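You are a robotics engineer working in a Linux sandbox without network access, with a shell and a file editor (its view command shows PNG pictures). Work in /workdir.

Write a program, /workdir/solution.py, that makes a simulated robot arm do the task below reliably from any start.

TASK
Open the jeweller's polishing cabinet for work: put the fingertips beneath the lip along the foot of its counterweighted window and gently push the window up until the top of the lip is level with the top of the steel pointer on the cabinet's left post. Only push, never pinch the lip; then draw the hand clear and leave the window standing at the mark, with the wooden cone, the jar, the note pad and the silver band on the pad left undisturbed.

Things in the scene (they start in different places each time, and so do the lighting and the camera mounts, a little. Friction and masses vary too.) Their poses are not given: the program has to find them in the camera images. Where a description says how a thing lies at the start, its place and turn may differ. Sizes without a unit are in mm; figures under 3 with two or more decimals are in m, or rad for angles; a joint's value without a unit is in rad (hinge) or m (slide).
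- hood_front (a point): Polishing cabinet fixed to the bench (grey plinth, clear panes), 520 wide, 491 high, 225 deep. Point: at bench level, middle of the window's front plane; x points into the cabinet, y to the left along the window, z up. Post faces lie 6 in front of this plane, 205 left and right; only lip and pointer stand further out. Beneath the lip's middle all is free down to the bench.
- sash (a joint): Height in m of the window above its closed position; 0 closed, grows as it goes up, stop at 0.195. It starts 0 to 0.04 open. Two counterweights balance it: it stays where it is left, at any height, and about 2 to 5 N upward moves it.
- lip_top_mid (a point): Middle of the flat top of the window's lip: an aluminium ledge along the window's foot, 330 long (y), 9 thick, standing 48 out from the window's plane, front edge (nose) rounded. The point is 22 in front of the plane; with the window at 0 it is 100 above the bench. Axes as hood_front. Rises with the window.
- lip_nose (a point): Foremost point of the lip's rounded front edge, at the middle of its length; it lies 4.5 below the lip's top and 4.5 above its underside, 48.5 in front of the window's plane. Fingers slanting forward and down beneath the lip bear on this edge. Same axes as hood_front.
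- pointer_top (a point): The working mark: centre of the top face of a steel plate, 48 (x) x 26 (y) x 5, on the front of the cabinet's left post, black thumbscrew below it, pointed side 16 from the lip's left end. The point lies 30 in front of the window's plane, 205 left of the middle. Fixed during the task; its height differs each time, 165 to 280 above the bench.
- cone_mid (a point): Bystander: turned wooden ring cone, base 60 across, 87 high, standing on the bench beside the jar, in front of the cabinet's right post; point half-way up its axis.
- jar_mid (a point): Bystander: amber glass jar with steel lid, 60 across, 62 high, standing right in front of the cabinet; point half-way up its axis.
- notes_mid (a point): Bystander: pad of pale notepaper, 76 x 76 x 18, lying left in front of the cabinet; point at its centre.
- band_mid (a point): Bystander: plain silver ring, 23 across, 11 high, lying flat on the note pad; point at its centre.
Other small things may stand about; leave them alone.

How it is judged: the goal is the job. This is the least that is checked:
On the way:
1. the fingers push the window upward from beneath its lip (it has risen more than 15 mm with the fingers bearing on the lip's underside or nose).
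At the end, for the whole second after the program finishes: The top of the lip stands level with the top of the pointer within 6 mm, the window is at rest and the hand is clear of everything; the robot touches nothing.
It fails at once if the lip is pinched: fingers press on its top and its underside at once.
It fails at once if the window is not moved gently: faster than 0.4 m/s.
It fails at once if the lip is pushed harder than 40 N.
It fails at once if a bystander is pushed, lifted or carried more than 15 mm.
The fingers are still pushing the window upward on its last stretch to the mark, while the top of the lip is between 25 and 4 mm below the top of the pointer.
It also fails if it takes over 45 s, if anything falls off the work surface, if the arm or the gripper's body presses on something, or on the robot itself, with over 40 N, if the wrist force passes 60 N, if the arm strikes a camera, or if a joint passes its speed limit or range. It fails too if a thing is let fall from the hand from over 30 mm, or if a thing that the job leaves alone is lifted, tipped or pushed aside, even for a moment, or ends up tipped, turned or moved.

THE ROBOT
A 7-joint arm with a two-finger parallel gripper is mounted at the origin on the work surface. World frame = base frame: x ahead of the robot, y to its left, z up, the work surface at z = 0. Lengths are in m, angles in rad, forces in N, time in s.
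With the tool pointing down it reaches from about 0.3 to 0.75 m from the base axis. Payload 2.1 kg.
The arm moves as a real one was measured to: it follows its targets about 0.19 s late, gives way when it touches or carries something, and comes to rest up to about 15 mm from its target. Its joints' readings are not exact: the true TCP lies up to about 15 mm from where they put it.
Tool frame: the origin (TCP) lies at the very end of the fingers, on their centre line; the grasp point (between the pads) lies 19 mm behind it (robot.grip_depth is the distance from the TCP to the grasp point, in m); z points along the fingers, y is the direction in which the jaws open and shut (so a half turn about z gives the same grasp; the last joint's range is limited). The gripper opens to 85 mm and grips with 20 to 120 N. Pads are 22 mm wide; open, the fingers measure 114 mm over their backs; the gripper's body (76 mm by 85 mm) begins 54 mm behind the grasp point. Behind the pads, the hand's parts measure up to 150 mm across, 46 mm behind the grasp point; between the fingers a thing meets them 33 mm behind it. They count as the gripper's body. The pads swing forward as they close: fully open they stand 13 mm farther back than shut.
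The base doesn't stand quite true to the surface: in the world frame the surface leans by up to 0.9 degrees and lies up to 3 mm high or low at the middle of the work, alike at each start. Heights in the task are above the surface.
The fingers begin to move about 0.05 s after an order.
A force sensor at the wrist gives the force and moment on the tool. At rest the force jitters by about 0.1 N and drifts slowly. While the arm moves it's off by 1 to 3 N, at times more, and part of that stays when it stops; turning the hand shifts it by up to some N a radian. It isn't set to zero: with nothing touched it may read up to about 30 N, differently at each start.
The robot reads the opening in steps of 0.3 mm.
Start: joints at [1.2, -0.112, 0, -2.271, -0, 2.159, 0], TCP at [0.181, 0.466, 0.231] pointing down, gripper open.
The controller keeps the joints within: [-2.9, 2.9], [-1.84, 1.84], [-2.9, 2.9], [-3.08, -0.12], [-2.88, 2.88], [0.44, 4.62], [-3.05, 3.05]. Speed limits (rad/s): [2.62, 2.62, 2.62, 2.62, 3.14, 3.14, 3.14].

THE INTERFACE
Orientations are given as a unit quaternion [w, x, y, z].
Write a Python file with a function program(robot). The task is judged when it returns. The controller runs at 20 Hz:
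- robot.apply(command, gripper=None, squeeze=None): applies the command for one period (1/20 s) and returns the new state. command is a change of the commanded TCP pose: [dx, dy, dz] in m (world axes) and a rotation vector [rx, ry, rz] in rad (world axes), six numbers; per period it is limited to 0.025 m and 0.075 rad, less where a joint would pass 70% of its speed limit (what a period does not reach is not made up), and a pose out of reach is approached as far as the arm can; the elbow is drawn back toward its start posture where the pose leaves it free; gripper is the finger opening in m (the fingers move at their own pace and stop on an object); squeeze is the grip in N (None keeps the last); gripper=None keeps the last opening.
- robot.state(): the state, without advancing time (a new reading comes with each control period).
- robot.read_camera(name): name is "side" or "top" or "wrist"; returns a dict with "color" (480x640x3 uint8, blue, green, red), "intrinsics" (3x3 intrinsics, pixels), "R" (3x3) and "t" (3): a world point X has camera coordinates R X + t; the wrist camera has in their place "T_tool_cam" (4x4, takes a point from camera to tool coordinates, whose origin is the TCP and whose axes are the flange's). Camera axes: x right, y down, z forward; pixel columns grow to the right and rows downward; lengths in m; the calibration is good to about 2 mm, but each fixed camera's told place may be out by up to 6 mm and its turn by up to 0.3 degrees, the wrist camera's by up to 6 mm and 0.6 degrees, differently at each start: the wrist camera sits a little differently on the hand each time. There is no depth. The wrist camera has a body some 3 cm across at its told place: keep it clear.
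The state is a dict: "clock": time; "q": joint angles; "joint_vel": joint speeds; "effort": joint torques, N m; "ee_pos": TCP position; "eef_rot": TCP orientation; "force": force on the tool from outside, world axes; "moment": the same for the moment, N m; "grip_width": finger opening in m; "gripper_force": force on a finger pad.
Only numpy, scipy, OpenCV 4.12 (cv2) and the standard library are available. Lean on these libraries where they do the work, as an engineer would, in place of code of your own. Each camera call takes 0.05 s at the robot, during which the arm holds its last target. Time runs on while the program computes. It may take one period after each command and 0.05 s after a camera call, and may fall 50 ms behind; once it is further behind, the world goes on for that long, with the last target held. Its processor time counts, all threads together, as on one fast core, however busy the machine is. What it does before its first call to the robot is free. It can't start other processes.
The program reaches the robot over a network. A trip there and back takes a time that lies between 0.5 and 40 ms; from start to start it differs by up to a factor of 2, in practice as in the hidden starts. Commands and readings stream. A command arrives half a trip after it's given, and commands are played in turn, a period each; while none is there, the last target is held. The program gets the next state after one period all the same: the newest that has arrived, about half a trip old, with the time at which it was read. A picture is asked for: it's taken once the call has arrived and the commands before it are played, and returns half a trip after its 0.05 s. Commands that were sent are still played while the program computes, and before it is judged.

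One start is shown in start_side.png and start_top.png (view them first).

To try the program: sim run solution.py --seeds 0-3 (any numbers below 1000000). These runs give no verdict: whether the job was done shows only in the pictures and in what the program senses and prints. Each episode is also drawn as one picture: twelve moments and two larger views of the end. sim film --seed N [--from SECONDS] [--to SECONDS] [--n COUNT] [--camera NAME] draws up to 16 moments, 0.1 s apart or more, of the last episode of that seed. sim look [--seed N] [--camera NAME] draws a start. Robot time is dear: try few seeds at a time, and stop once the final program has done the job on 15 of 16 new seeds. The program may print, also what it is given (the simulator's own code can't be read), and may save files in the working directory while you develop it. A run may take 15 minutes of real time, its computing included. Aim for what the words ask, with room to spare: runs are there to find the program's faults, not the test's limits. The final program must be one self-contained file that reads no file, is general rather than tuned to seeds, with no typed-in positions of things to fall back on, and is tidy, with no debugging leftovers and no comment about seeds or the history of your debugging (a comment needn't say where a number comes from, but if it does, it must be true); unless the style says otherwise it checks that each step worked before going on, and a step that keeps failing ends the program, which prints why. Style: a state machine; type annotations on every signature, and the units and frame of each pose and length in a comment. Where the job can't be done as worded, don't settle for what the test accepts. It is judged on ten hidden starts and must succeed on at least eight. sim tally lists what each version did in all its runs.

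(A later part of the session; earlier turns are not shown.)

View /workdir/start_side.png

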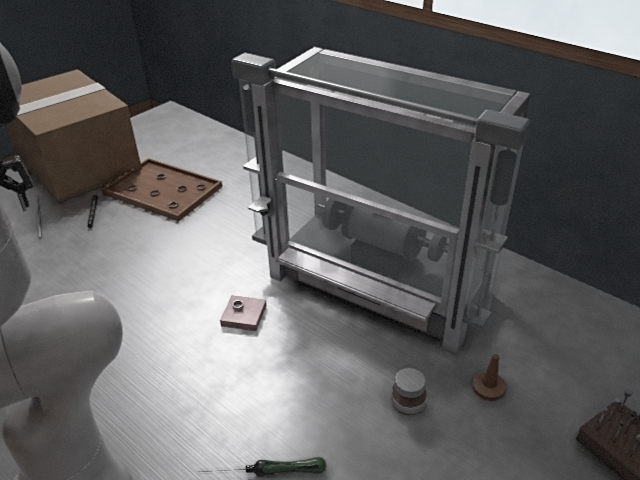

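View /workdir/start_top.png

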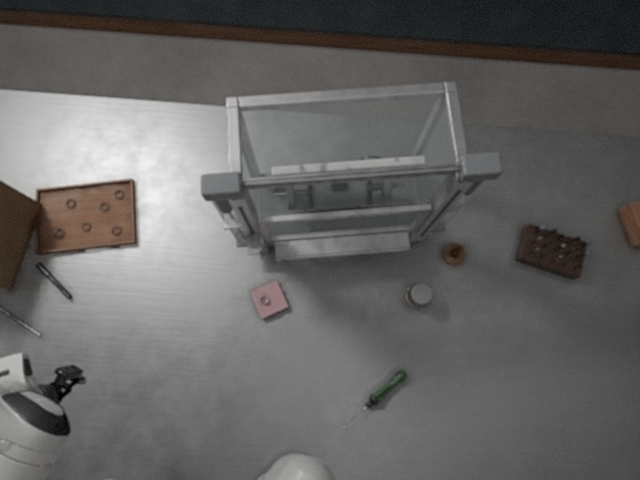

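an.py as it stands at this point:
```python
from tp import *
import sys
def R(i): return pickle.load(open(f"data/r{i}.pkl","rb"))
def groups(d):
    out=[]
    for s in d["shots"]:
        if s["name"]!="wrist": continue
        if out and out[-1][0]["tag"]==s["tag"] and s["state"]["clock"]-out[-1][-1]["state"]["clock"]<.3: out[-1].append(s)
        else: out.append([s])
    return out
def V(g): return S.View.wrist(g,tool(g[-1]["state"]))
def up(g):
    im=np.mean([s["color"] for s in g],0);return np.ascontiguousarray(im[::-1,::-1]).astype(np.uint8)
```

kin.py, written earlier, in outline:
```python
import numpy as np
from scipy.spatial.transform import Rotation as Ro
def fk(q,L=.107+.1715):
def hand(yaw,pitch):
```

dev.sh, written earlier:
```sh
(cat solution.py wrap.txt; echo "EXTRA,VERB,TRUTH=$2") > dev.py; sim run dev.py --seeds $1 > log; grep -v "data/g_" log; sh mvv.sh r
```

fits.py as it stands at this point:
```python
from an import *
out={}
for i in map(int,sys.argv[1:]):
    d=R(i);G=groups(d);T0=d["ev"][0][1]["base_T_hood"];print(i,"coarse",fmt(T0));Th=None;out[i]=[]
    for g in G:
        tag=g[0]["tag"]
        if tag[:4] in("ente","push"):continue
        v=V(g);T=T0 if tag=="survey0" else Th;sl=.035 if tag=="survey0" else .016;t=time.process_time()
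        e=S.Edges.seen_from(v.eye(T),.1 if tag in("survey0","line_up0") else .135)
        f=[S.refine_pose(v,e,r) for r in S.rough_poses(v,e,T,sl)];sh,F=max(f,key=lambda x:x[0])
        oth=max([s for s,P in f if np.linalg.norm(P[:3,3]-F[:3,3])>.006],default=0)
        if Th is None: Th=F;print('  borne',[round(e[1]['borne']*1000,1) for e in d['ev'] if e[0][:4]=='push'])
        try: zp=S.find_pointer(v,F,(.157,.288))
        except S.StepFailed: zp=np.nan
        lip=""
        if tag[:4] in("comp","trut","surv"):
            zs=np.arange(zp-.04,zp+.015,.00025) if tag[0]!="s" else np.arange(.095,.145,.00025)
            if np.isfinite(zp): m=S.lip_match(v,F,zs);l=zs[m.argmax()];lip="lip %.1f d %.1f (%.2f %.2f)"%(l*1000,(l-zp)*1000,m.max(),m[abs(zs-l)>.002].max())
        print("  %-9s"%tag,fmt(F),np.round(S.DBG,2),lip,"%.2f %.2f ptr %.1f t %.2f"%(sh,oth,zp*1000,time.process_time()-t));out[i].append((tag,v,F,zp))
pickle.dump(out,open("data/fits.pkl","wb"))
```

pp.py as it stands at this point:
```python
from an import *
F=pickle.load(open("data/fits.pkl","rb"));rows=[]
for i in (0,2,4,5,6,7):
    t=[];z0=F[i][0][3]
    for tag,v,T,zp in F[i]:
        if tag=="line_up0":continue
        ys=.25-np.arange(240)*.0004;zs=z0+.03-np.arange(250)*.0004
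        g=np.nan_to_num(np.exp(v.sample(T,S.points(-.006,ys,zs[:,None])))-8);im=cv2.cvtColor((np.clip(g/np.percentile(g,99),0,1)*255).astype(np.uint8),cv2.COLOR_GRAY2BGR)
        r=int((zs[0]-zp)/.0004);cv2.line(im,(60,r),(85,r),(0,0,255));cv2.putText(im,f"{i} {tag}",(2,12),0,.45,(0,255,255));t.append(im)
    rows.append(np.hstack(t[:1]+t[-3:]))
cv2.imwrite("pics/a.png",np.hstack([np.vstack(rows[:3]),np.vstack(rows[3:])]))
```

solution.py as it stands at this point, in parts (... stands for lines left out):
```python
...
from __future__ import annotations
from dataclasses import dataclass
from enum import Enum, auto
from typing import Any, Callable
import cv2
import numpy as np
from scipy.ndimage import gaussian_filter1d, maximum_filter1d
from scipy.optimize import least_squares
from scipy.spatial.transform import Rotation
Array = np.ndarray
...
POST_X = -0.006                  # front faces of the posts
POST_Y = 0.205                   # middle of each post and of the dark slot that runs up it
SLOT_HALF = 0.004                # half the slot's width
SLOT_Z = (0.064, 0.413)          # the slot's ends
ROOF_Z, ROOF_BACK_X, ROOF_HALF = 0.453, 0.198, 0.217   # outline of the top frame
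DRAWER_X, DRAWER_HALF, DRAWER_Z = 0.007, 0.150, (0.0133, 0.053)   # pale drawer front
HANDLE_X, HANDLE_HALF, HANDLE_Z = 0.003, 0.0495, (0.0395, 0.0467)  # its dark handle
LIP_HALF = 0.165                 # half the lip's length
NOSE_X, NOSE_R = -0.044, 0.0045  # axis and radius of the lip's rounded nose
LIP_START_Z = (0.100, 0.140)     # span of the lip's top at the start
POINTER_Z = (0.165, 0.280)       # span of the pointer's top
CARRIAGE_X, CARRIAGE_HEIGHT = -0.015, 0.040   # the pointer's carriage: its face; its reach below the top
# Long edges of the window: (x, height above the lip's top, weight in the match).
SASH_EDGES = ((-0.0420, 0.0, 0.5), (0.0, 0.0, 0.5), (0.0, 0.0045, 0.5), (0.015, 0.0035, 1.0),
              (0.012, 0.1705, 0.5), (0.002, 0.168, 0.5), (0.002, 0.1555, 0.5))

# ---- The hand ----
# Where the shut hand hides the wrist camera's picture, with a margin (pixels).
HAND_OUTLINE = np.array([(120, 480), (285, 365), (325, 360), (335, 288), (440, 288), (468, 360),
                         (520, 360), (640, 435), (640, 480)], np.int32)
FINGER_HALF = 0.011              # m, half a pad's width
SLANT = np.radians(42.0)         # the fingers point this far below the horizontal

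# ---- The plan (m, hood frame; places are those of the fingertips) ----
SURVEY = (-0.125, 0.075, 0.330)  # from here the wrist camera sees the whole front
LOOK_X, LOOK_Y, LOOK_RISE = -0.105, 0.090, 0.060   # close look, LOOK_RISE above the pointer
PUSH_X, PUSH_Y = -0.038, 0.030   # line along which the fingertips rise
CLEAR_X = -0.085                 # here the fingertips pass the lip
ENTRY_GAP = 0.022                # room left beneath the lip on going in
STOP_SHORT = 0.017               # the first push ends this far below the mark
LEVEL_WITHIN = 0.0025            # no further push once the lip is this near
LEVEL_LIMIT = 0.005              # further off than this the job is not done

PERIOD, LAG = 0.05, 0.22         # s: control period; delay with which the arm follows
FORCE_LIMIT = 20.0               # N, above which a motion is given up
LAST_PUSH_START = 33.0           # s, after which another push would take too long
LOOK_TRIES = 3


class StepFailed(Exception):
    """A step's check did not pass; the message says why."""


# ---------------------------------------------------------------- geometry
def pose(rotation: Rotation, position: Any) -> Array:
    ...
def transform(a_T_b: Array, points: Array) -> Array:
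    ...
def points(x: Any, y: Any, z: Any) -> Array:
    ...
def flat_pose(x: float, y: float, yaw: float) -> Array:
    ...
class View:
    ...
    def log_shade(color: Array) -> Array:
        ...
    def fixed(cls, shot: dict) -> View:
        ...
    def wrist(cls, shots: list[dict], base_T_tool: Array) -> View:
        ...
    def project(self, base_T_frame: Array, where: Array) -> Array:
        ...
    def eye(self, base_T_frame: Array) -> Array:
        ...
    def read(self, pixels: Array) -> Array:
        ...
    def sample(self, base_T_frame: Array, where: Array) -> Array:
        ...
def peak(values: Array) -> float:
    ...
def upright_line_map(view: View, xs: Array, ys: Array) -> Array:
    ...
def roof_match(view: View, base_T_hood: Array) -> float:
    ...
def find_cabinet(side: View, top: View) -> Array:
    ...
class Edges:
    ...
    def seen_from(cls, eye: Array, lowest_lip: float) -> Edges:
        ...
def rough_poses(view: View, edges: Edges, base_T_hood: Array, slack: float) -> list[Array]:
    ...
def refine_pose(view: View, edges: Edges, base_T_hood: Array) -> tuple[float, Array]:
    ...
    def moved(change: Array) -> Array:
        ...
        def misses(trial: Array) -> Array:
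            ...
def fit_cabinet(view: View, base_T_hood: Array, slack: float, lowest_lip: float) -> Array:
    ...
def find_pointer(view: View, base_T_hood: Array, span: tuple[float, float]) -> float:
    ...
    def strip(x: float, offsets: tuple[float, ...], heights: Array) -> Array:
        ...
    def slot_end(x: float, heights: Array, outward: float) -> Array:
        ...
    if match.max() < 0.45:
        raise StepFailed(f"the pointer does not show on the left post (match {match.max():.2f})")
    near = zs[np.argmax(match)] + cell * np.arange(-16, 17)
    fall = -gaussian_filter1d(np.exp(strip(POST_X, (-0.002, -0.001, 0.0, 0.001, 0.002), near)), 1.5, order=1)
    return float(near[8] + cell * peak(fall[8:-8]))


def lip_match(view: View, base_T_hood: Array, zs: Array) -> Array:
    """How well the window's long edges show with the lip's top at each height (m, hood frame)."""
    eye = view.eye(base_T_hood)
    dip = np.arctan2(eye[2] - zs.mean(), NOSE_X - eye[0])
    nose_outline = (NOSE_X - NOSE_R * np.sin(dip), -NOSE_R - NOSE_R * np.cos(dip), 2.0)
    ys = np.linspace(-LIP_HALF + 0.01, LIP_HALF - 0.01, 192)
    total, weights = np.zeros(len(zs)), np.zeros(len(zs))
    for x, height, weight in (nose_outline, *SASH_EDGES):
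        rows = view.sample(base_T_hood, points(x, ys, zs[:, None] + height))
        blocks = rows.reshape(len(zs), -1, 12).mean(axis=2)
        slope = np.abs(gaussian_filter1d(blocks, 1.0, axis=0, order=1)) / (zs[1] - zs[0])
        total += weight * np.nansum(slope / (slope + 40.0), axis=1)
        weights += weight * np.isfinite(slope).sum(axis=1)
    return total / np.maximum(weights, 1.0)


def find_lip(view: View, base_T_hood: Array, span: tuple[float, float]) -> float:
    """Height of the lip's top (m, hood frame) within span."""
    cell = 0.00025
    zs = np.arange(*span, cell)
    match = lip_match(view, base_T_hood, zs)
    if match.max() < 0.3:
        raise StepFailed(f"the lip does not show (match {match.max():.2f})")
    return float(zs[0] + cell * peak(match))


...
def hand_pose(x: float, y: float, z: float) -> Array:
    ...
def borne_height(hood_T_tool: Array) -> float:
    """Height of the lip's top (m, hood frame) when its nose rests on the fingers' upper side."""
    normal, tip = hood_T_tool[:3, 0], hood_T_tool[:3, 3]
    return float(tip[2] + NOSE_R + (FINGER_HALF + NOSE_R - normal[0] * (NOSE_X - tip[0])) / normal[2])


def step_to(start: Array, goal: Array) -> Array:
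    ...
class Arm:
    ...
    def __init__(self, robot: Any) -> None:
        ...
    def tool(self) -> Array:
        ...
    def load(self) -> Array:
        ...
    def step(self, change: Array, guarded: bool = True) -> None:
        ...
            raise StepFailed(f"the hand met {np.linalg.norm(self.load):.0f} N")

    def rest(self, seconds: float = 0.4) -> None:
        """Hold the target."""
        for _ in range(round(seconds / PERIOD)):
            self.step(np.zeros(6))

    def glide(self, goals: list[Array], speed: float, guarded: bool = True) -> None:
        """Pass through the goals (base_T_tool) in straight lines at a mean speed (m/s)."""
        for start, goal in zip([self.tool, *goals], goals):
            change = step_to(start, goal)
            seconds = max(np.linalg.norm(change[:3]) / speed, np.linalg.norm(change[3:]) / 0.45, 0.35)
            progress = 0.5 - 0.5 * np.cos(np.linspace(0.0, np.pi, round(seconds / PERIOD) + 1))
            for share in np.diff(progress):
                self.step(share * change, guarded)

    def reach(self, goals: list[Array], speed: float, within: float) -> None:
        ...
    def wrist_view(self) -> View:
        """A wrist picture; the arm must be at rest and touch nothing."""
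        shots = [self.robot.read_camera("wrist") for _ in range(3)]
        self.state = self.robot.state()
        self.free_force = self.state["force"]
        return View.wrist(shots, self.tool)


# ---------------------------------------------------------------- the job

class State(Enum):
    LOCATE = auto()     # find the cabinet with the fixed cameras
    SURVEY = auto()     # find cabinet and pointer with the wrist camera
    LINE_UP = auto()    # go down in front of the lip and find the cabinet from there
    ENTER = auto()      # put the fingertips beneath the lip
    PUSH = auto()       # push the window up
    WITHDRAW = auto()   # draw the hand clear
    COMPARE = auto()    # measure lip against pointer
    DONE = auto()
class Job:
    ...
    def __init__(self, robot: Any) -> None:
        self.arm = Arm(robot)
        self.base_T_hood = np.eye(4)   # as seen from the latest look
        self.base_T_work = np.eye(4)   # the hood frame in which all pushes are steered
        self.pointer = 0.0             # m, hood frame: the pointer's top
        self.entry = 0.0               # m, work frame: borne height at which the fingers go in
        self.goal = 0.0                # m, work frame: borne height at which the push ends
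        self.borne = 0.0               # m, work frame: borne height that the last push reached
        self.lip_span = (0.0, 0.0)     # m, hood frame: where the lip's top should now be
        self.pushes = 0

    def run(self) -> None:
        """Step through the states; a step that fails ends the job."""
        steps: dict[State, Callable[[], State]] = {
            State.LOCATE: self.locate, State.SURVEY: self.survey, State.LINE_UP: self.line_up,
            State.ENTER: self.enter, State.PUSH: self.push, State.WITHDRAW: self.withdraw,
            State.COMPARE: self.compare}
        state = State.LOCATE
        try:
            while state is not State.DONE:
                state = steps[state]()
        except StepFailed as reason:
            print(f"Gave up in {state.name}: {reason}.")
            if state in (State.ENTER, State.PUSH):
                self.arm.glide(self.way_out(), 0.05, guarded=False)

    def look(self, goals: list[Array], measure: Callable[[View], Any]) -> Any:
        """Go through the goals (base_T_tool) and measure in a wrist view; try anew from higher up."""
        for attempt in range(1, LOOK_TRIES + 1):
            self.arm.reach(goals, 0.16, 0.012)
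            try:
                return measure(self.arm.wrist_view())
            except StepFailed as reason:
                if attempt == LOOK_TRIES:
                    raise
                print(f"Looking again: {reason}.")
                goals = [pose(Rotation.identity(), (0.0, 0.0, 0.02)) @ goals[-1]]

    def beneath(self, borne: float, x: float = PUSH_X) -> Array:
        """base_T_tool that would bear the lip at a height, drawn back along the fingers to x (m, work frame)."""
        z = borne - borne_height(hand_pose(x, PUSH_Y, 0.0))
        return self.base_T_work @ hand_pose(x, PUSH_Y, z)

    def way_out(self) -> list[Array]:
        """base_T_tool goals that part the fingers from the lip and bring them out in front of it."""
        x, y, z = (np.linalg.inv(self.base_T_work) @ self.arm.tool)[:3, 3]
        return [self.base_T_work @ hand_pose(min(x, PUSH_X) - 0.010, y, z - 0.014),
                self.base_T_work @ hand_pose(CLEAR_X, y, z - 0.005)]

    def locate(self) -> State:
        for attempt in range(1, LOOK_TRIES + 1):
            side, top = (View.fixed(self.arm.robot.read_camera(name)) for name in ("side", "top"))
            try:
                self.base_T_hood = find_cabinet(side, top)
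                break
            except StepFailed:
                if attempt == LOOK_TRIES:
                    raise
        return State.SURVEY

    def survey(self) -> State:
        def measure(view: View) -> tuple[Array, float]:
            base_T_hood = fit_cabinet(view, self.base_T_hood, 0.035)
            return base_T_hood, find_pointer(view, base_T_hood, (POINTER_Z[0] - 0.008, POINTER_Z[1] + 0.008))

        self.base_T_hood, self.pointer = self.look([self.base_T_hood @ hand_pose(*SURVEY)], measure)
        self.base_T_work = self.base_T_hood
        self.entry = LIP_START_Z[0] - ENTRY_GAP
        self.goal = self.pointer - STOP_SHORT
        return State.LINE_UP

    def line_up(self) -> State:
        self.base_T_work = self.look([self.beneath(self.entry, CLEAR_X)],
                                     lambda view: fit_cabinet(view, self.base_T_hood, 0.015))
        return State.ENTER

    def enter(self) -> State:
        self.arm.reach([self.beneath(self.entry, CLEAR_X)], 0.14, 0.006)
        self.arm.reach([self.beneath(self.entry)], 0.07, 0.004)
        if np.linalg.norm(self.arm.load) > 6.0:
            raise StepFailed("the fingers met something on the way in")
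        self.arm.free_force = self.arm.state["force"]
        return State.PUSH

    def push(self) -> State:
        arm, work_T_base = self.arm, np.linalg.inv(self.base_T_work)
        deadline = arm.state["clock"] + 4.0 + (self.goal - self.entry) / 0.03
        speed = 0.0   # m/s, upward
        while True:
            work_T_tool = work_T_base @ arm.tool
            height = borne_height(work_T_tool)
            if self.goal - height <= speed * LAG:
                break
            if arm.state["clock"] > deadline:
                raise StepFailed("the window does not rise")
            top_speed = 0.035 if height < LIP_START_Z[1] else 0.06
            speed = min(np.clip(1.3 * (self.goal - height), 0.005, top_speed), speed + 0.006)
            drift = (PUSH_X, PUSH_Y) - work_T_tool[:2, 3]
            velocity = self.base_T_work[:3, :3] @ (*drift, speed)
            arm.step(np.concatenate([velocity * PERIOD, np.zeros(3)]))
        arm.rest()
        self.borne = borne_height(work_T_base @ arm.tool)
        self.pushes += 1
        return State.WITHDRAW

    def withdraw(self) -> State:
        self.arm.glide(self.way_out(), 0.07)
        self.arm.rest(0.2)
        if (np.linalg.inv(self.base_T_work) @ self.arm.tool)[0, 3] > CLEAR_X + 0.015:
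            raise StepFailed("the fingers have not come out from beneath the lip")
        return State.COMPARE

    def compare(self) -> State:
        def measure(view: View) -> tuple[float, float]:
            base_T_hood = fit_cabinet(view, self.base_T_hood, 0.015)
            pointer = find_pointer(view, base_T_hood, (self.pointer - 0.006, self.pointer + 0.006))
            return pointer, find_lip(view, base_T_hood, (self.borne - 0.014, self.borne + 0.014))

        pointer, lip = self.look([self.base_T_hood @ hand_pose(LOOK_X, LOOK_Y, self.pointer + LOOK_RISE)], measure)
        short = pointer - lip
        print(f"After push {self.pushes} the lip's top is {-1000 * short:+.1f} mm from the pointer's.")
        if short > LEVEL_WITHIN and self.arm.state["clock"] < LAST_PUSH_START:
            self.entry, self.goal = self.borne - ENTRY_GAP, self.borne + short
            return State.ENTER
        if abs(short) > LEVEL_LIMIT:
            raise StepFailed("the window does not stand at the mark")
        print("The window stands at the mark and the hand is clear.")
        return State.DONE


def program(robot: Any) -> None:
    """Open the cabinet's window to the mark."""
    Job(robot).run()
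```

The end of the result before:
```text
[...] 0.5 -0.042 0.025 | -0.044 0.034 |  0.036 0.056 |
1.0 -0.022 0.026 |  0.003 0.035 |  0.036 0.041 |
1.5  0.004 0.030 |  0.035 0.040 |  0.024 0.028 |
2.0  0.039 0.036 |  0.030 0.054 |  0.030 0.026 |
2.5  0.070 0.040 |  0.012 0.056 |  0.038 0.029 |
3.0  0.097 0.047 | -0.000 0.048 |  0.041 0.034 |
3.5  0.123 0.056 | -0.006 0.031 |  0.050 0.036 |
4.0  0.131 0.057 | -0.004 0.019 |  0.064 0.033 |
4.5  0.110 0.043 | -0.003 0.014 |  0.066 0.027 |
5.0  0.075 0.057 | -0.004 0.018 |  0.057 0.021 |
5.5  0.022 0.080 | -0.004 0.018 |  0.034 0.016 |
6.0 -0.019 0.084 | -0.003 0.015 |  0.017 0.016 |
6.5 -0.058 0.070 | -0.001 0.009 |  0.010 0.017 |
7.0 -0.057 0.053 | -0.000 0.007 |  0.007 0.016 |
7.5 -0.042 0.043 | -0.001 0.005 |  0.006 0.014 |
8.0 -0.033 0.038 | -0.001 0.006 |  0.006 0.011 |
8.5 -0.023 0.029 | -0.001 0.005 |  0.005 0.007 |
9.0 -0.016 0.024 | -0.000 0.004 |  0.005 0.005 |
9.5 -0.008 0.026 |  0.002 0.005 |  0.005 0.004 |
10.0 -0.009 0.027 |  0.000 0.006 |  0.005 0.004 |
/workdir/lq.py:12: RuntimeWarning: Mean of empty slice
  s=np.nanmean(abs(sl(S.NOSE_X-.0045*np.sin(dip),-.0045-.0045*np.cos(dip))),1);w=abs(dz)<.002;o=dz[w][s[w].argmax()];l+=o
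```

```bash
cd /workdir; python3 - <<'E'
s=open("solution.py").read()
def rep(a,b):
    global s
    assert a in s,a
    s=s.replace(a,b)
def between(a,b,new):
    global s
    i=s.index(a);j=s.index(b,i);s=s[:i]+new+s[j:]
between("# Long edges of","# ---- The hand",'''# Long edges at the window's foot: (x, height above the lip's top, +1 if brighter above,
# -1 if brighter below, 0 if that depends on what lies behind).
SASH_EDGES = ((-0.043, -0.0008, -1), (0.0, -0.0005, -1), (0.0, 0.004, 1), (0.015, 0.0042, 0))

''')
between("HAND_OUTLINE = ","FINGER_HALF",'''HAND_OUTLINE = np.array([(95, 480), (280, 348), (318, 345), (328, 280), (445, 280), (475, 343),
                         (525, 343), (640, 418), (640, 480)], np.int32)
''')
between("def lip_match","def find_lip",'''def lip_match(view: View, base_T_hood: Array, zs: Array) -> Array:
    """How well the window's long edges show with the lip's top at each height (m, hood frame)."""
    eye = view.eye(base_T_hood)
    dip = np.arctan2(eye[2] - zs.mean(), NOSE_X - eye[0])
    nose_outline = (NOSE_X - NOSE_R * np.sin(dip), -NOSE_R - NOSE_R * np.cos(dip), 0)
    ys = np.linspace(-0.06, LIP_HALF - 0.01, 160)   # m: the part nearer the pointer
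    matches = []
    for x, height, sign in (nose_outline, *SASH_EDGES):
        rows = np.exp(view.sample(base_T_hood, points(x, ys, zs[:, None] + height)))
        blocks = rows.reshape(len(zs), -1, 8).mean(axis=2)
        slope = gaussian_filter1d(blocks, 1.0, axis=0, order=1) / gaussian_filter1d(blocks, 6.0, axis=0)
        slope = np.nan_to_num(slope * sign if sign else np.abs(slope)) / (zs[1] - zs[0])   # 1/m
        matches.append(np.mean(slope / (np.abs(slope) + 80.0), axis=1))
    return np.mean(matches, axis=0)


''')
rep("SURVEY = (-0.125, 0.075, 0.330)","SURVEY = (-0.125, 0.060, 0.325)")
rep("CLEAR_X = -0.085","CLEAR_X = -0.090")
rep("LAST_PUSH_START = 33.0","LAST_PUSH_START = 32.0")
rep("LOOK_TRIES = 3\n","TOUCH = 1.2                      # N, from which the lip counts as felt\nLOOK_SHIFTS = (0.0, 0.015, -0.015)   # m, upward: one for each try at a look\n")
between("    def run(self)","def program",'''    def run(self) -> None:
        """Step through the states; a step that fails ends the job."""
        steps: dict[State, Callable[[], State]] = {
            State.LOCATE: self.locate, State.SURVEY: self.survey, State.LINE_UP: self.line_up,
            State.ENTER: self.enter, State.PUSH: self.push, State.WITHDRAW: self.withdraw,
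            State.COMPARE: self.compare}
        state = State.LOCATE
        try:
            while state is not State.DONE:
                state = steps[state]()
        except StepFailed as reason:
            print(f"Gave up in {state.name}: {reason}.")
            if state in (State.ENTER, State.PUSH, State.WITHDRAW):
                self.arm.glide(self.way_out(0.015), 0.05, guarded=False)

    @property
    def hand(self) -> Array:
        """work_T_tool as last read."""
        return np.linalg.inv(self.base_T_work) @ self.arm.tool

    def beneath(self, borne: float, x: float) -> Array:
        """base_T_tool with the fingertips at x, in line to bear the lip at a height (m, work frame)."""
        return self.base_T_work @ hand_pose(x, PUSH_Y, borne - borne_height(hand_pose(x, PUSH_Y, 0.0)))

    def way_out(self, drop: float) -> Array:
        """base_T_tool in front of the lip: straight back from here and lower by drop (m)."""
        _, y, z = self.hand[:3, 3]
        return self.base_T_work @ hand_pose(CLEAR_X, y, z - drop)

    def drive(self, velocity: Any) -> None:
        """Move the hand's target for one period at a velocity (m/s, work frame)."""
        self.arm.step(np.concatenate([self.base_T_work[:3, :3] @ velocity * PERIOD, np.zeros(3)]))

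    def look(self, base_T_tool: Array, measure: Callable[[View], Any]) -> Any:
        """Go to a pose and measure in a wrist view; if that fails, try from a little aside."""
        for shift in LOOK_SHIFTS:
            self.arm.reach(pose(Rotation.identity(), (0.0, 0.0, shift)) @ base_T_tool, 0.16, 0.012)
            try:
                return measure(self.arm.wrist_view())
            except StepFailed as reason:
                print(f"A look failed: {reason}.")
        raise StepFailed("every look failed")

    def locate(self) -> State:
        for _ in range(3):
            side, top = (View.fixed(self.arm.robot.read_camera(name)) for name in ("side", "top"))
            try:
                self.base_T_hood = find_cabinet(side, top)
                return State.SURVEY
            except StepFailed as reason:
                print(f"A look failed: {reason}.")
        raise StepFailed("every look failed")

    def survey(self) -> State:
        def measure(view: View) -> tuple[Array, float]:
            base_T_hood = fit_cabinet(view, self.base_T_hood, 0.036, LIP_START_Z[0])
            return base_T_hood, find_pointer(view, base_T_hood, (POINTER_Z[0] - 0.008, POINTER_Z[1] + 0.008))

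        self.base_T_hood, self.pointer = self.look(self.base_T_hood @ hand_pose(*SURVEY), measure)
        self.base_T_work = self.base_T_hood
        self.entry, self.goal = LIP_START_Z[0] - ENTRY_GAP, self.pointer - STOP_SHORT
        return State.LINE_UP

    def line_up(self) -> State:
        self.base_T_work = self.look(self.beneath(self.entry, CLEAR_X),
                                     lambda view: fit_cabinet(view, self.base_T_hood, 0.016, LIP_START_Z[0]))
        return State.ENTER

    def enter(self) -> State:
        self.arm.reach(self.beneath(self.entry, CLEAR_X), 0.14, 0.006)
        self.arm.zero_force()
        self.arm.reach(self.beneath(self.entry, PUSH_X), 0.07, 0.004)
        if np.linalg.norm(self.arm.load) > 8.0:
            raise StepFailed("the fingers met something on the way in")
        self.arm.zero_force()
        return State.PUSH

    def push(self) -> State:
        deadline = self.arm.state["clock"] + 4.0 + (self.goal - self.entry) / 0.03   # s
        speed, steered = 0.0, np.zeros(2)   # m/s upward; m in x and y, work frame
        while (rest := self.goal - borne_height(self.hand)) > speed * LAG:
            if self.arm.state["clock"] > deadline:
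                raise StepFailed("the window does not rise")
            # Slow where the lip may first be met, and slower still toward the end.
            top_speed = 0.035 if borne_height(self.hand) < LIP_START_Z[1] else 0.06
            speed = min(np.clip(1.3 * rest, 0.005, top_speed), speed + 0.006)
            # The pads stick to the nose, so steering sideways while they bear would only twist the hand.
            sideways = np.zeros(2)
            if self.arm.load[2] > -TOUCH:
                wanted = steered + ((PUSH_X, PUSH_Y) - self.hand[:2, 3]) * PERIOD
                sideways = np.clip(wanted, -0.008, 0.008) - steered
            steered += sideways
            self.drive((*sideways / PERIOD, speed))
        self.arm.rest()
        self.borne = borne_height(self.hand)
        self.pushes += 1
        return State.WITHDRAW

    def withdraw(self) -> State:
        deadline = self.arm.state["clock"] + 1.5   # s
        while borne_height(self.hand) > self.borne - 0.003:
            if self.arm.state["clock"] > deadline:
                raise StepFailed("the fingers do not part from the lip")
            self.drive((-0.015, 0.0, -0.03))
        self.arm.reach(self.way_out(0.0), 0.08, 0.012)
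        return State.COMPARE

    def compare(self) -> State:
        def measure(view: View) -> float:
            base_T_hood = fit_cabinet(view, self.base_T_hood, 0.016, self.borne - 0.016)
            pointer = find_pointer(view, base_T_hood, (self.pointer - 0.006, self.pointer + 0.006))
            return pointer - find_lip(view, base_T_hood, (self.borne - 0.018, self.borne + 0.018))

        short = self.look(self.base_T_hood @ hand_pose(LOOK_X, LOOK_Y, self.pointer + LOOK_RISE), measure)
        print(f"After push {self.pushes} the lip's top is {-1000 * short:+.1f} mm from the pointer's.")
        if short > LEVEL_WITHIN and self.arm.state["clock"] < LAST_PUSH_START:
            self.entry, self.goal = self.borne - ENTRY_GAP, self.borne + short
            return State.ENTER
        if abs(short) > LEVEL_LIMIT:
            raise StepFailed("the window does not stand at the mark")
        print("The window stands at the mark and the hand is clear.")
        return State.DONE


''')
between("    def glide(","# ---------------------------------------------------------------- the job",'''    def glide(self, goal: Array, speed: float, guarded: bool = True) -> None:
        """Move straight to a base_T_tool at a mean speed (m/s), starting and stopping smoothly."""
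        change = step_to(self.tool, goal)
        seconds = max(np.linalg.norm(change[:3]) / speed, np.linalg.norm(change[3:]) / 0.45, 0.35)
        progress = 0.5 - 0.5 * np.cos(np.linspace(0.0, np.pi, round(seconds / PERIOD) + 1))
        for share in np.diff(progress):
            self.step(share * change, guarded)

    def reach(self, goal: Array, speed: float, within: float) -> None:
        """Glide to a base_T_tool and trim until at rest within a distance (m) of it."""
        for _ in range(3):
            self.glide(goal, speed)
            self.rest()
            miss = np.linalg.norm(step_to(self.tool, goal)[:3])
            if miss < within:
                return
        if miss > 2.0 * within:
            raise StepFailed(f"the hand stays {1000 * miss:.0f} mm from its goal")

    def zero_force(self) -> None:
        """Take the present force reading as that of a hand that touches nothing."""
        self.free_force = self.state["force"]

    def wrist_view(self) -> View:
        """A wrist picture; the arm must be at rest and touch nothing."""
        shots = [self.robot.read_camera("wrist") for _ in range(3)]
        self.state = self.robot.state()
        self.zero_force()
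        return View.wrist(shots, self.tool)


''')
rep("        self.lip_span = (0.0, 0.0)     # m, hood frame: where the lip's top should now be\n","")
rep("# as seen from the latest look","# as seen in the survey")
open("solution.py","w").write(s)
t=open("wrap.txt").read().replace("glide([T],","glide(T,");open("wrap.txt","w").write(t)
t=open("fits.py").read().replace("l=zs[m.argmax()];","l=zs[0]+.00025*S.peak(m);");open("fits.py","w").write(t)
E
export OMP_NUM_THREADS=1 OPENBLAS_NUM_THREADS=1; python3 fits.py 0 1 2 3 4 5 6 7 11 12 | grep -v line_up | cut -c1-12,50-
python3 - <<'E'
from an import *
for i in (0,1,2,3,4,5,6,7,11,12):
    q=np.array([s["q"] for t,c,s in R(i)["log"] if t!="truth"]);print(i,q.min(0).round(2),q.max(0).round(2))
E
```

```text
0 coarse [67
  borne [210
  survey0    [0.82 0.48] lip 121.3 d -112.3 (0.57 0.29) 0.95 0.67 ptr 233.6 t 0.45
  compare1   [0.81 0.4 ] lip 213.1 d -20.2 (0.54 0.19) 0.86 0.00 ptr 233.3 t 0.14
  compare2   [0.79 0.37] lip 226.8 d -6.5 (0.47 0.18) 0.86 0.00 ptr 233.2 t 0.15
  truth      [0.84 0.32] lip 227.0 d -7.3 (0.29 0.27) 0.73 0.00 ptr 234.3 t 0.15
1 coarse [64
  borne [249
  survey0    [0.78 0.29] lip 123.3 d -136.2 (0.54 0.28) 0.94 0.78 ptr 259.5 t 0.43
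  truth      [0.6  0.29] lip 246.7 d -3.2 (0.33 0.24) 0.85 0.00 ptr 249.9 t 0.12
2 coarse [68
  borne [162
  survey0    [0.8  0.37] lip 110.9 d -74.5 (0.54 0.27) 0.90 0.65 ptr 185.5 t 0.45
  compare1   [0.8  0.43] lip 167.0 d -18.3 (0.50 0.18) 0.89 0.00 ptr 185.3 t 0.15
  compare2   [0.79 0.45] lip 183.3 d -2.1 (0.38 0.23) 0.81 0.00 ptr 185.4 t 0.15
  truth      [0.77 0.24] lip 183.8 d -2.8 (0.31 0.28) 0.88 0.00 ptr 186.6 t 0.14
3 coarse [ 6. ]
  borne [200
  survey0     2.6] [0.81 0.43] lip 129.3 d -89.9 (0.58 0.27) 0.93 0.67 ptr 219.1 t 0.42
  compare1    2.5] [0.82 0.47] lip 197.9 d -20.9 (0.56 0.35) 0.95 0.00 ptr 218.7 t 0.15
  compare2    2.5] [0.82 0.42] lip 218.9 d -0.1 (0.50 0.27) 0.95 0.00 ptr 219.0 t 0.15
  truth       2.5] [0.84 0.36] lip 218.1 d -0.9 (0.42 0.26) 0.89 0.00 ptr 219.0 t 0.16
4 coarse [65
  borne [238
  survey0    [0.8  0.37] lip 134.1 d -122.1 (0.51 0.23) 0.95 0.66 ptr 256.2 t 0.42
  compare1   [0.76 0.4 ] lip 233.7 d -21.9 (0.40 0.19) 0.81 0.00 ptr 255.6 t 0.16
  compare2   [0.76 0.35] lip 255.1 d -0.5 (0.33 0.19) 0.80 0.00 ptr 255.6 t 0.16
  truth      [0.8  0.34] lip 253.9 d 1.1 (0.27 0.25) 0.90 0.88 ptr 252.8 t 0.14
5 coarse [67
  borne [213
  survey0    [0.86 0.52] lip 101.4 d -109.7 (0.53 0.32) 0.96 0.71 ptr 211.1 t 0.48
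  survey0    [0.86 0.48] lip 101.5 d -109.7 (0.54 0.29) 0.93 0.71 ptr 211.1 t 0.40
  survey0    [0.85 0.44] lip 101.6 d -109.0 (0.50 0.32) 0.92 0.85 ptr 210.6 t 0.49
  compare1   [0.86 0.51] lip 205.8 d -5.4 (0.47 0.33) 0.94 0.00 ptr 211.2 t 0.16
  compare1   [0.86 0.44] lip 205.6 d -5.3 (0.49 0.25) 0.85 0.00 ptr 210.9 t 0.16
  compare1   [0.86 0.57] lip 205.6 d -4.9 (0.50 0.27) 0.97 0.00 ptr 210.5 t 0.17
0 [-0.36 -0.49 -0.04 -2.66 -2.45  2.16 -0.  ] [ 1.2   0.47  0.39 -2.16  0.    2.98  2.54]
1 [-0.14 -0.64 -0.14 -2.84 -0.8   2.16 -0.06] [ 1.2   0.56  0.13 -2.27  0.    3.92  0.57]
2 [-2.37 -0.95 -0.08 -2.75 -0.78  2.16 -0.  ] [ 1.2  -0.11  2.16 -2.27  0.    3.95  1.09]
3 [-0.64 -0.71 -1.15 -2.84 -1.43  2.16 -0.04] [ 1.2   0.62  0.32 -2.27  0.    3.93  1.16]
4 [-0.35 -0.5  -0.03 -2.68 -2.48  2.16 -0.  ] [ 1.2   0.46  0.46 -2.19  0.    3.04  2.56]
5 [-2.11 -0.99 -0.05 -2.69 -1.09  2.16 -0.  ] [ 1.2  -0.11  2.13 -2.27  0.    3.92  1.35]
6 [-1.06 -0.61 -0.11 -2.78 -0.49  2.16 -0.4 ] [ 1.2   0.61  1.13 -2.27  0.54  3.89  0.51]
7 [-0.37 -0.47 -0.04 -2.65 -2.51  2.16 -0.  ] [ 1.2   0.48  0.49 -2.16  0.    2.99  2.55]
11 [-2.14 -0.94 -0.03 -2.76 -0.95  2.16 -0.  ] [ 1.2  -0.11  2.1  -2.27  0.    3.92  1.27]
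12 [-1.65 -0.83 -0.02 -2.78 -1.18  2.16 -0.  ] [ 1.2  -0.11  1.85 -2.27  0.    3.86  1.6 ]
Traceback (most recent call last):
  File "/workdir/fits.py", line 17, in <module>
    zs=np.arange(zp-.04,zp+.015,.00025) if tag[0]!="s" else np.arange(.095,.145,.00025)
       ~~~~~~~~~^^^^^^^^^^^^^^^^^^^^^^^
ValueError: arange: cannot compute length
```

```bash
cd /workdir; sed -i 's/if tag\[:4\] in("comp","trut","surv"):/if tag[:4] in("comp","trut","surv") and np.isfinite(zp):/' fits.py; export OMP_NUM_THREADS=1 OPENBLAS_NUM_THREADS=1; python3 fits.py 6 7 11 12 | grep -v line_up | cut -c1-12,50-
cat > cl.py <<'E'
from an import *
import kin
for i in map(int,sys.argv[1:]):
    d=R(i);ev=dict(d["ev"])
    if "line_up0" not in ev: continue
    Ti=np.linalg.inv(ev["line_up0"]["base_T_work"]);o={}
    for t,c,s in d["log"]:
        if t=="truth":continue
        W=Ti@tool(s);cam=(W@[-.076,.0205,-.144,1])[2];F=kin.fk(s["q"])[1]
        o.setdefault(t,[]).append((*W[:3,3]*1e3,S.borne_height(W)*1e3,cam*1e3,F[5][2,3]*1e3,*s["force"],*s["q"],np.degrees(np.linalg.norm(Ro.from_matrix(W[:3,:3]@S.hand_pose(0,0,0)[:3,:3].T).as_rotvec()))))
    o={k:np.array(v) for k,v in o.items()};A=np.vstack(list(o.values()));m=""
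    for k,a in o.items():
        if k[:4] in("line","comp"):m+=f" {k[0]}x{a[:,0].max():.0f}"
        if k[:4]=="ente":b=a[a[:,0]>-62];m+=f" gap{ev[k]['entry']*1e3+22-b[:,3].max():.0f}"
        if k[:4]=="push":m+=f" x{a[-1,0]:.0f}/{a[:,0].max():.0f} F{np.round(a[-1,6:9]-a[0,6:9],1)} r{a[-1,-1]:.1f}"
        if k[:4]=="with":m+=f" w+{a[:,3].max()-ev[k]['borne']*1e3:.1f}"
    print(i,"zmin %.0f cam %.0f wr %.0f ql %.2f"%(A[:,2].min(),A[:,4].min(),A[:,5].min(),np.minimum(A[:,9:16]-kin.lo,kin.hi-A[:,9:16]).min()),m)
E
python3 cl.py 0 2 3 4 6 7 11; sh dev.sh 1,4,5,7,12 0,0,1;  python3 cl.py 1 4 5 7 12; python3 fits.py 1 4 5 7 12 | grep -v line_up | cut -c1-32,50-
```

```text
6 coarse [68
  borne [218
  survey0    [0.84 0.47] lip 127.1 d -114.5 (0.55 0.31) 0.95 0.56 ptr 241.6 t 0.48
  compare1   [0.8  0.46] lip 217.2 d -24.1 (0.41 0.37) 0.86 0.00 ptr 241.3 t 0.18
  compare2   [0.79 0.4 ] lip 234.9 d -4.6 (0.43 0.33) 0.85 0.00 ptr 239.5 t 0.19
  truth      [0.76 0.49] lip 237.2 d -4.9 (0.32 0.27) 0.68 0.00 ptr 242.0 t 0.15
7 coarse [67
  borne [139
  survey0    [0.81 0.38] lip 131.5 d -32.6 (0.59 0.28) 0.94 0.65 ptr 164.1 t 0.48
  compare1   [0.83 0.41] lip 139.1 d -25.2 (0.55 0.22) 0.95 0.00 ptr 164.2 t 0.16
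  compare2   [0.81 0.42] lip 166.2 d 1.9 (0.42 0.26) 0.93 0.00 ptr 164.3 t 0.16
  truth      [0.79 0.  ] lip 165.7 d -0.8 (0.29 0.25) 0.76 0.00 ptr 166.5 t 0.16
11 coarse [6
  borne [157
  survey0    [0.82 0.35] lip 137.4 d -34.1 (0.61 0.33) 0.93 0.71 ptr 171.5 t 0.50
  compare1   [0.82 0.36] lip 164.1 d -8.1 (0.49 0.28) 0.95 0.00 ptr 172.2 t 0.16
  compare2   [0.81 0.37] lip 171.4 d -0.9 (0.46 0.29) 0.96 0.00 ptr 172.4 t 0.18
  truth      [0.85 0.  ] lip 171.2 d -1.4 (0.33 0.28) 0.91 0.00 ptr 172.6 t 0.16
12 coarse [6
  borne []
  survey0    [0.89 0.52] lip 136.0 d -105.7 (0.56 0.37) 0.93 0.66 ptr 241.7 t 0.49
0 zmin 46 cam 86 wr 296 ql 0.42  lx-84 gap19 x-38/-30 F[ 0.3  0.5 -2.9] r0.6 w+0.0 cx-83 gap18 x-38/-31 F[ 0.3  0.9 -2.8] r0.6 w+0.0 cx-83
2 zmin 48 cam 87 wr 208 ql 0.33  lx-84 gap19 x-38/-32 F[ 0.5  0.9 -3.8] r0.9 w+0.1 cx-81 gap17 x-38/-33 F[ 0.1 -0.2 -3.7] r0.4 w+-0.0 cx-82
3 zmin 48 cam 88 wr 174 ql 0.24  lx-84 gap21 x-39/-29 F[-1.4 -2.6 -3.1] r1.0 w+0.0 cx-78 gap22 x-38/-31 F[ 0.1 -0.4 -3.5] r1.1 w+-0.0 cx-82
4 zmin 47 cam 86 wr 291 ql 0.40  lx-84 gap17 x-40/-30 F[-3.2  0.2 -3.1] r0.5 w+0.0 cx-77 gap23 x-38/-31 F[-0.   1.9 -3.1] r1.4 w+0.0 cx-82
6 zmin 49 cam 88 wr 176 ql 0.30  lx-88 gap13 x-38/-29 F[-0.6 -1.7 -3.2] r0.4 w+0.0 cx-80 gap22 x-38/-31 F[ 0.   0.  -2.8] r0.6 w+0.0 cx-82
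7 zmin 47 cam 86 wr 294 ql 0.37  lx-83 gap18 x-40/-30 F[-1.1  0.  -2.9] r1.0 w+0.0 cx-81 gap19 x-38/-31 F[ 0.4  0.3 -2.7] r1.1 w+0.0 cx-83
11 zmin 50 cam 89 wr 215 ql 0.32  lx-82 gap20 x-34/-25 F[ 0.3  0.8 -3.7] r1.0 w+0.2 cx-81 gap16 x-31/-30 F[ 0.1  0.3 -3.2] r1.8 w+0.0 cx-82
seed 1: ran (31.1 s, 1.27 s of it while the program computed)
  peaks (forces smoothed over 0.04 s; joint_speed as a share of its limit): {'wrist_N': 4.06, 'joint_speed': 0.69}
  printed:
    After push 1 the lip's top is -15.6 mm from the pointer's.
    After push 2 the lip's top is +0.3 mm from the pointer's.
    The window stands at the mark and the hand is clear.
seed 4: ran (29.65 s, 1.23 s of it while the program computed)
  peaks (forces smoothed over 0.04 s; joint_speed as a share of its limit): {'wrist_N': 3.53, 'joint_speed': 0.69}
  printed:
    After push 1 the lip's top is -20.7 mm from the pointer's.
    After push 2 the lip's top is -0.3 mm from the pointer's.
    The window stands at the mark and the hand is clear.
seed 5: ran (29.55 s, 1.31 s of it while the program computed)
  peaks (forces smoothed over 0.04 s; joint_speed as a share of its limit): {'wrist_N': 4.4, 'joint_speed': 0.7}
  printed:
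    After push 1 the lip's top is -24.3 mm from the pointer's.
    After push 2 the lip's top is -0.1 mm from the pointer's.
    The window stands at the mark and the hand is clear.
seed 7: ran (27.92 s, 1.24 s of it while the program computed)
  peaks (forces smoothed over 0.04 s; joint_speed as a share of its limit): {'wrist_N': 3.29, 'joint_speed': 0.69}
  printed:
    After push 1 the lip's top is -16.7 mm from the pointer's.
    After push 2 the lip's top is -0.2 mm from the pointer's.
    The window stands at the mark and the hand is clear.
seed 12: ran (29.78 s, 1.21 s of it while the program computed)
  peaks (forces smoothed over 0.04 s; joint_speed as a share of its limit): {'wrist_N': 4.55, 'joint_speed': 0.7}
  printed:
    After push 1 the lip's top is -23.5 mm from the pointer's.
    After push 2 the lip's top is -0.6 mm from the pointer's.
    The window stands at the mark and the hand is clear.
seed 1 drawn, picture: /workdir/pics/film_33_1.png
seed 4 drawn, picture: /workdir/pics/film_33_4.png
seed 5 drawn, picture: /workdir/pics/film_33_5.png
seed 7 drawn, picture: /workdir/pics/film_33_7.png
seed 12 drawn, picture: /workdir/pics/film_33_12.png
5 run
1 zmin 47 cam 87 wr 175 ql 0.21  lx-88 gap21 x-39/-29 F[ 0.1 -0.1 -3.7] r0.8 w+-0.0 cx-91 gap22 x-38/-32 F[ 0.4 -0.5 -3.3] r0.8 w+0.0 cx-90
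4 zmin 48 cam 87 wr 291 ql 0.38  lx-92 gap17 x-37/-30 F[-0.3  0.7 -3.1] r0.7 w+-0.0 cx-91 gap23 x-32/-31 F[-0.1  0.3 -3. ] r1.0 w+0.0 cx-91
5 zmin 48 cam 88 wr 207 ql 0.37  lx-91 gap19 x-36/-30 F[ 0.1 -0.7 -3.9] r0.7 w+0.0 cx-88 gap16 x-33/-32 F[-0.7 -1.  -4.3] r1.5 w+0.0 cx-91
7 zmin 48 cam 87 wr 295 ql 0.38  lx-91 gap17 x-37/-29 F[ 0.1  0.1 -2.8] r1.2 w+0.0 cx-92 gap19 x-32/-31 F[ 0.  -0.3 -2.8] r1.0 w+0.0 cx-92
12 zmin 50 cam 91 wr 218 ql 0.24  lx-86 gap19 x-45/-30 F[ 0.3 -0.2 -3.9] r0.6 w+0.1 cx-91 gap23 x-38/-35 F[ 0.2 -0.8 -4.2] r0.6 w+0.0 cx-90
1 coarse [647.9  51.1   0.    0.
  borne [242.4, 258.3]
  survey0   [653.   40.4  14.4   [0.79 0.39] lip 123.1 d -136.2 (0.57 0.28) 0.94 0.67 ptr 259.3 t 0.43
  compare1  [651.2  38.6  15.3   [0.76 0.33] lip 241.9 d -15.6 (0.46 0.33) 0.80 0.00 ptr 257.5 t 0.15
  compare2  [651.1  38.7  14.7   [0.76 0.31] lip 258.4 d 0.3 (0.36 0.29) 0.80 0.00 ptr 258.1 t 0.16
  truth     [642.   34.4  23.8   [0.78 0.33] lip 252.1 d 0.7 (0.38 0.23) 0.85 0.85 ptr 251.4 t 0.13
4 coarse [657.9  20.9   0.    0.
  borne [239.7, 260.7]
  survey0   [670.8  18.4   7.5   [0.8  0.38] lip 134.1 d -122.3 (0.54 0.24) 0.94 0.61 ptr 256.4 t 0.43
  compare1  [670.1  16.8   7.7   [0.77 0.37] lip 235.1 d -20.6 (0.40 0.20) 0.80 0.00 ptr 255.8 t 0.16
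  compare2  [669.8  16.4   7.6   [0.76 0.33] lip 255.3 d -0.3 (0.32 0.18) 0.80 0.00 ptr 255.6 t 0.16
  truth     [677.4  16.7   8.9   [0.8  0.33] lip 249.5 d -6.2 (0.20 0.20) 0.73 0.72 ptr 255.7 t 0.15
5 coarse [678.   21.4   0.    0.
  borne [194.1, 218.4]
  survey0   [684.7  23.    5.9   [0.86 0.53] lip 101.3 d -109.8 (0.57 0.28) 0.94 0.70 ptr 211.1 t 0.40
  compare1  [684.3  24.5   4.7   [0.86 0.49] lip 186.4 d -24.2 (0.51 0.26) 0.86 0.00 ptr 210.7 t 0.14
  compare2  [684.3  24.4   4.    [0.86 0.48] lip 210.8 d -0.1 (0.51 0.31) 0.96 0.00 ptr 211.0 t 0.13
  truth     [684.2  26.7   3.8   [0.87 0.33] lip 210.3 d -0.5 (0.35 0.29) 0.81 0.00 ptr 210.9 t 0.13
7 coarse [672.   47.3   0.    0.
  borne [147.3, 164.3]
  survey0   [683.1  42.2  13.7   [0.83 0.4 ] lip 131.3 d -32.8 (0.60 0.26) 0.95 0.71 ptr 164.1 t 0.38
  compare1  [681.7  40.6  11.9   [0.83 0.42] lip 147.5 d -16.7 (0.57 0.20) 0.95 0.00 ptr 164.2 t 0.14
  compare2  [681.8  40.6  11.9   [0.82 0.39] lip 164.2 d -0.1 (0.51 0.18) 0.93 0.00 ptr 164.3 t 0.13
  truth     [682.7  42.6  14.3   [0.85 0.  ] lip 163.3 d -1.9 (0.31 0.30) 0.93 0.00 ptr 165.2 t 0.13
12 coarse [615.9  47.2   0.    0
  borne [224.4, 247.9]
  survey0   [620.4  40.4  12.4   [0.89 0.52] lip 136.0 d -105.2 (0.57 0.42) 0.95 0.62 ptr 241.2 t 0.41
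  compare1  [619.9  40.7  12.7   [0.89 0.54] lip 217.7 d -23.5 (0.53 0.27) 0.91 0.00 ptr 241.1 t 0.14
  compare2  [620.   40.6  12.9   [0.89 0.55] lip 240.6 d -0.6 (0.52 0.38) 0.90 0.00 ptr 241.2 t 0.15
  truth     [621.1  43.9   8.7   [0.88 0.44] lip 212.3 d -27.6 (0.25 0.25) 0.90 0.00 ptr 240.0 t 0.14
```

```bash
cd /workdir; python3 - <<'E'
s=open("solution.py").read()
def rep(a,b):
    global s
    assert a in s,a
    s=s.replace(a,b)
rep('''def lip_match(view: View, base_T_hood: Array, zs: Array) -> Array:
    """How well the window's long edges show with the lip's top at each height (m, hood frame)."""''','''def lip_match(view: View, base_T_hood: Array, zs: Array, lean: float) -> Array:
    """How well the window's edges show with the lip's top, leaning by an angle (rad) and
    produced as far as the pointer, at each height (m, hood frame)."""''')
rep("zs[:, None] + height)","zs[:, None] + height + lean * (ys - POST_Y))")
rep('''    """Height of the lip's top (m, hood frame) within span."""''','''    """Height of the lip's top beside the pointer (m, hood frame), within span."""''')
rep('''    match = lip_match(view, base_T_hood, zs)
    if match.max() < 0.3:''','''    # The lip is level, but a small error in the fitted pose makes it seem to lean.
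    match = max((lip_match(view, base_T_hood, zs, lean) for lean in np.linspace(-0.016, 0.016, 9)), key=np.max)
    global DBG2;DBG2=(match.max(),match[abs(zs-zs[match.argmax()])>.0025].max())
    if match.max() < 0.25:''')
open("solution.py","w").write(s)
E
cat > lv.py <<'E'
from an import *
t=[]
for i in map(int,sys.argv[1:]):
    d=R(i);G=groups(d);ev=dict(d["ev"]);Th=ev["survey0"]["base_T_hood"];o=""
    for g in G:
        tag=g[0]["tag"]
        if tag[:4]!="comp":continue
        b=ev["push%d"%(int(tag[-1])-1)]["borne"];v=V(g);p=ev["survey0"]["pointer"]
        try:
            T=S.fit_cabinet(v,Th,.016,b-.016);zp=S.find_pointer(v,T,(p-.006,p+.006));t0=time.process_time();l=S.find_lip(v,T,(b-.018,b+.018))
            o+=" | d %.1f off %.1f m %.2f/%.2f pm %.2f dp %.1f"%((l-zp)*1e3,(l-b)*1e3,*S.DBG2,S.DBG[0],(zp-p)*1e3)
        except S.StepFailed as e:o+=str(e)
    print(i,"ptr %.0f"%(p*1e3),o)
    if G[-1][0]["tag"]=="truth":
        v=V(G[-1]);u=v.project(Th,np.array([-.05,.18,p]));x,y=int(639-u[0]),int(479-u[1])
        im=zoom(up(G[-1]),max(x-90,0),max(x-90,0)+200,y-35,y+35,3,.8);cv2.putText(im,str(i),(560,200),0,.7,(0,255,0));t.append(im)
while len(t)%3:t.append(t[0]*0)
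if t:cv2.imwrite("pics/a.png",np.vstack([np.hstack(t[k:k+3]) for k in range(0,len(t),3)]))
E
python3 lv.py 0 2 3 6 11 1 4 5 7 12
```

View /workdir/pics/a.png

```text
0 ptr 227  | d -20.3 off 2.5 m 0.54/0.18 pm 0.78 dp 5.9 | d -7.2 off 0.7 m 0.47/0.15 pm 0.78 dp 5.9
2 ptr 179  | d -17.8 off 5.5 m 0.50/0.17 pm 0.50 dp 6.9 | d -0.7 off 5.3 m 0.39/0.14 pm 0.67 dp 6.9
3 ptr 217  | d -21.0 off -2.3 m 0.56/0.35 pm 0.82 dp 1.8 | d -0.2 off -1.4 m 0.50/0.23 pm 0.82 dp 2.1
6 ptr 235  | d -26.4 off -3.8 m 0.41/0.17 pm 0.80 dp 5.9 | d -4.0 off -2.7 m 0.43/0.27 pm 0.79 dp 4.0
11 ptr 172  | d -7.9 off 7.1 m 0.49/0.19 pm 0.82 dp 0.5 | d -1.0 off 6.8 m 0.46/0.18 pm 0.81 dp 0.8
1 ptr 259  | d -14.5 off 0.6 m 0.50/0.29 pm 0.76 dp -1.8 | d 1.0 off 0.7 m 0.37/0.22 pm 0.76 dp -1.3
4 ptr 256  | d -20.0 off -3.8 m 0.41/0.20 pm 0.77 dp -0.6 | d 1.0 off -4.1 m 0.33/0.17 pm 0.76 dp -0.9
5 ptr 211  | d -23.1 off -6.5 m 0.52/0.21 pm 0.86 dp -0.4 | d 0.5 off -7.0 m 0.52/0.23 pm 0.86 dp -0.1
7 ptr 164  | d -16.7 off 0.2 m 0.57/0.18 pm 0.83 dp 0.0 | d -0.2 off -0.1 m 0.51/0.16 pm 0.82 dp 0.2
12 ptr 241  | d -22.0 off -5.3 m 0.57/0.23 pm 0.89 dp -0.1 | d 0.5 off -6.2 m 0.55/0.25 pm 0.89 dp -0.0
```

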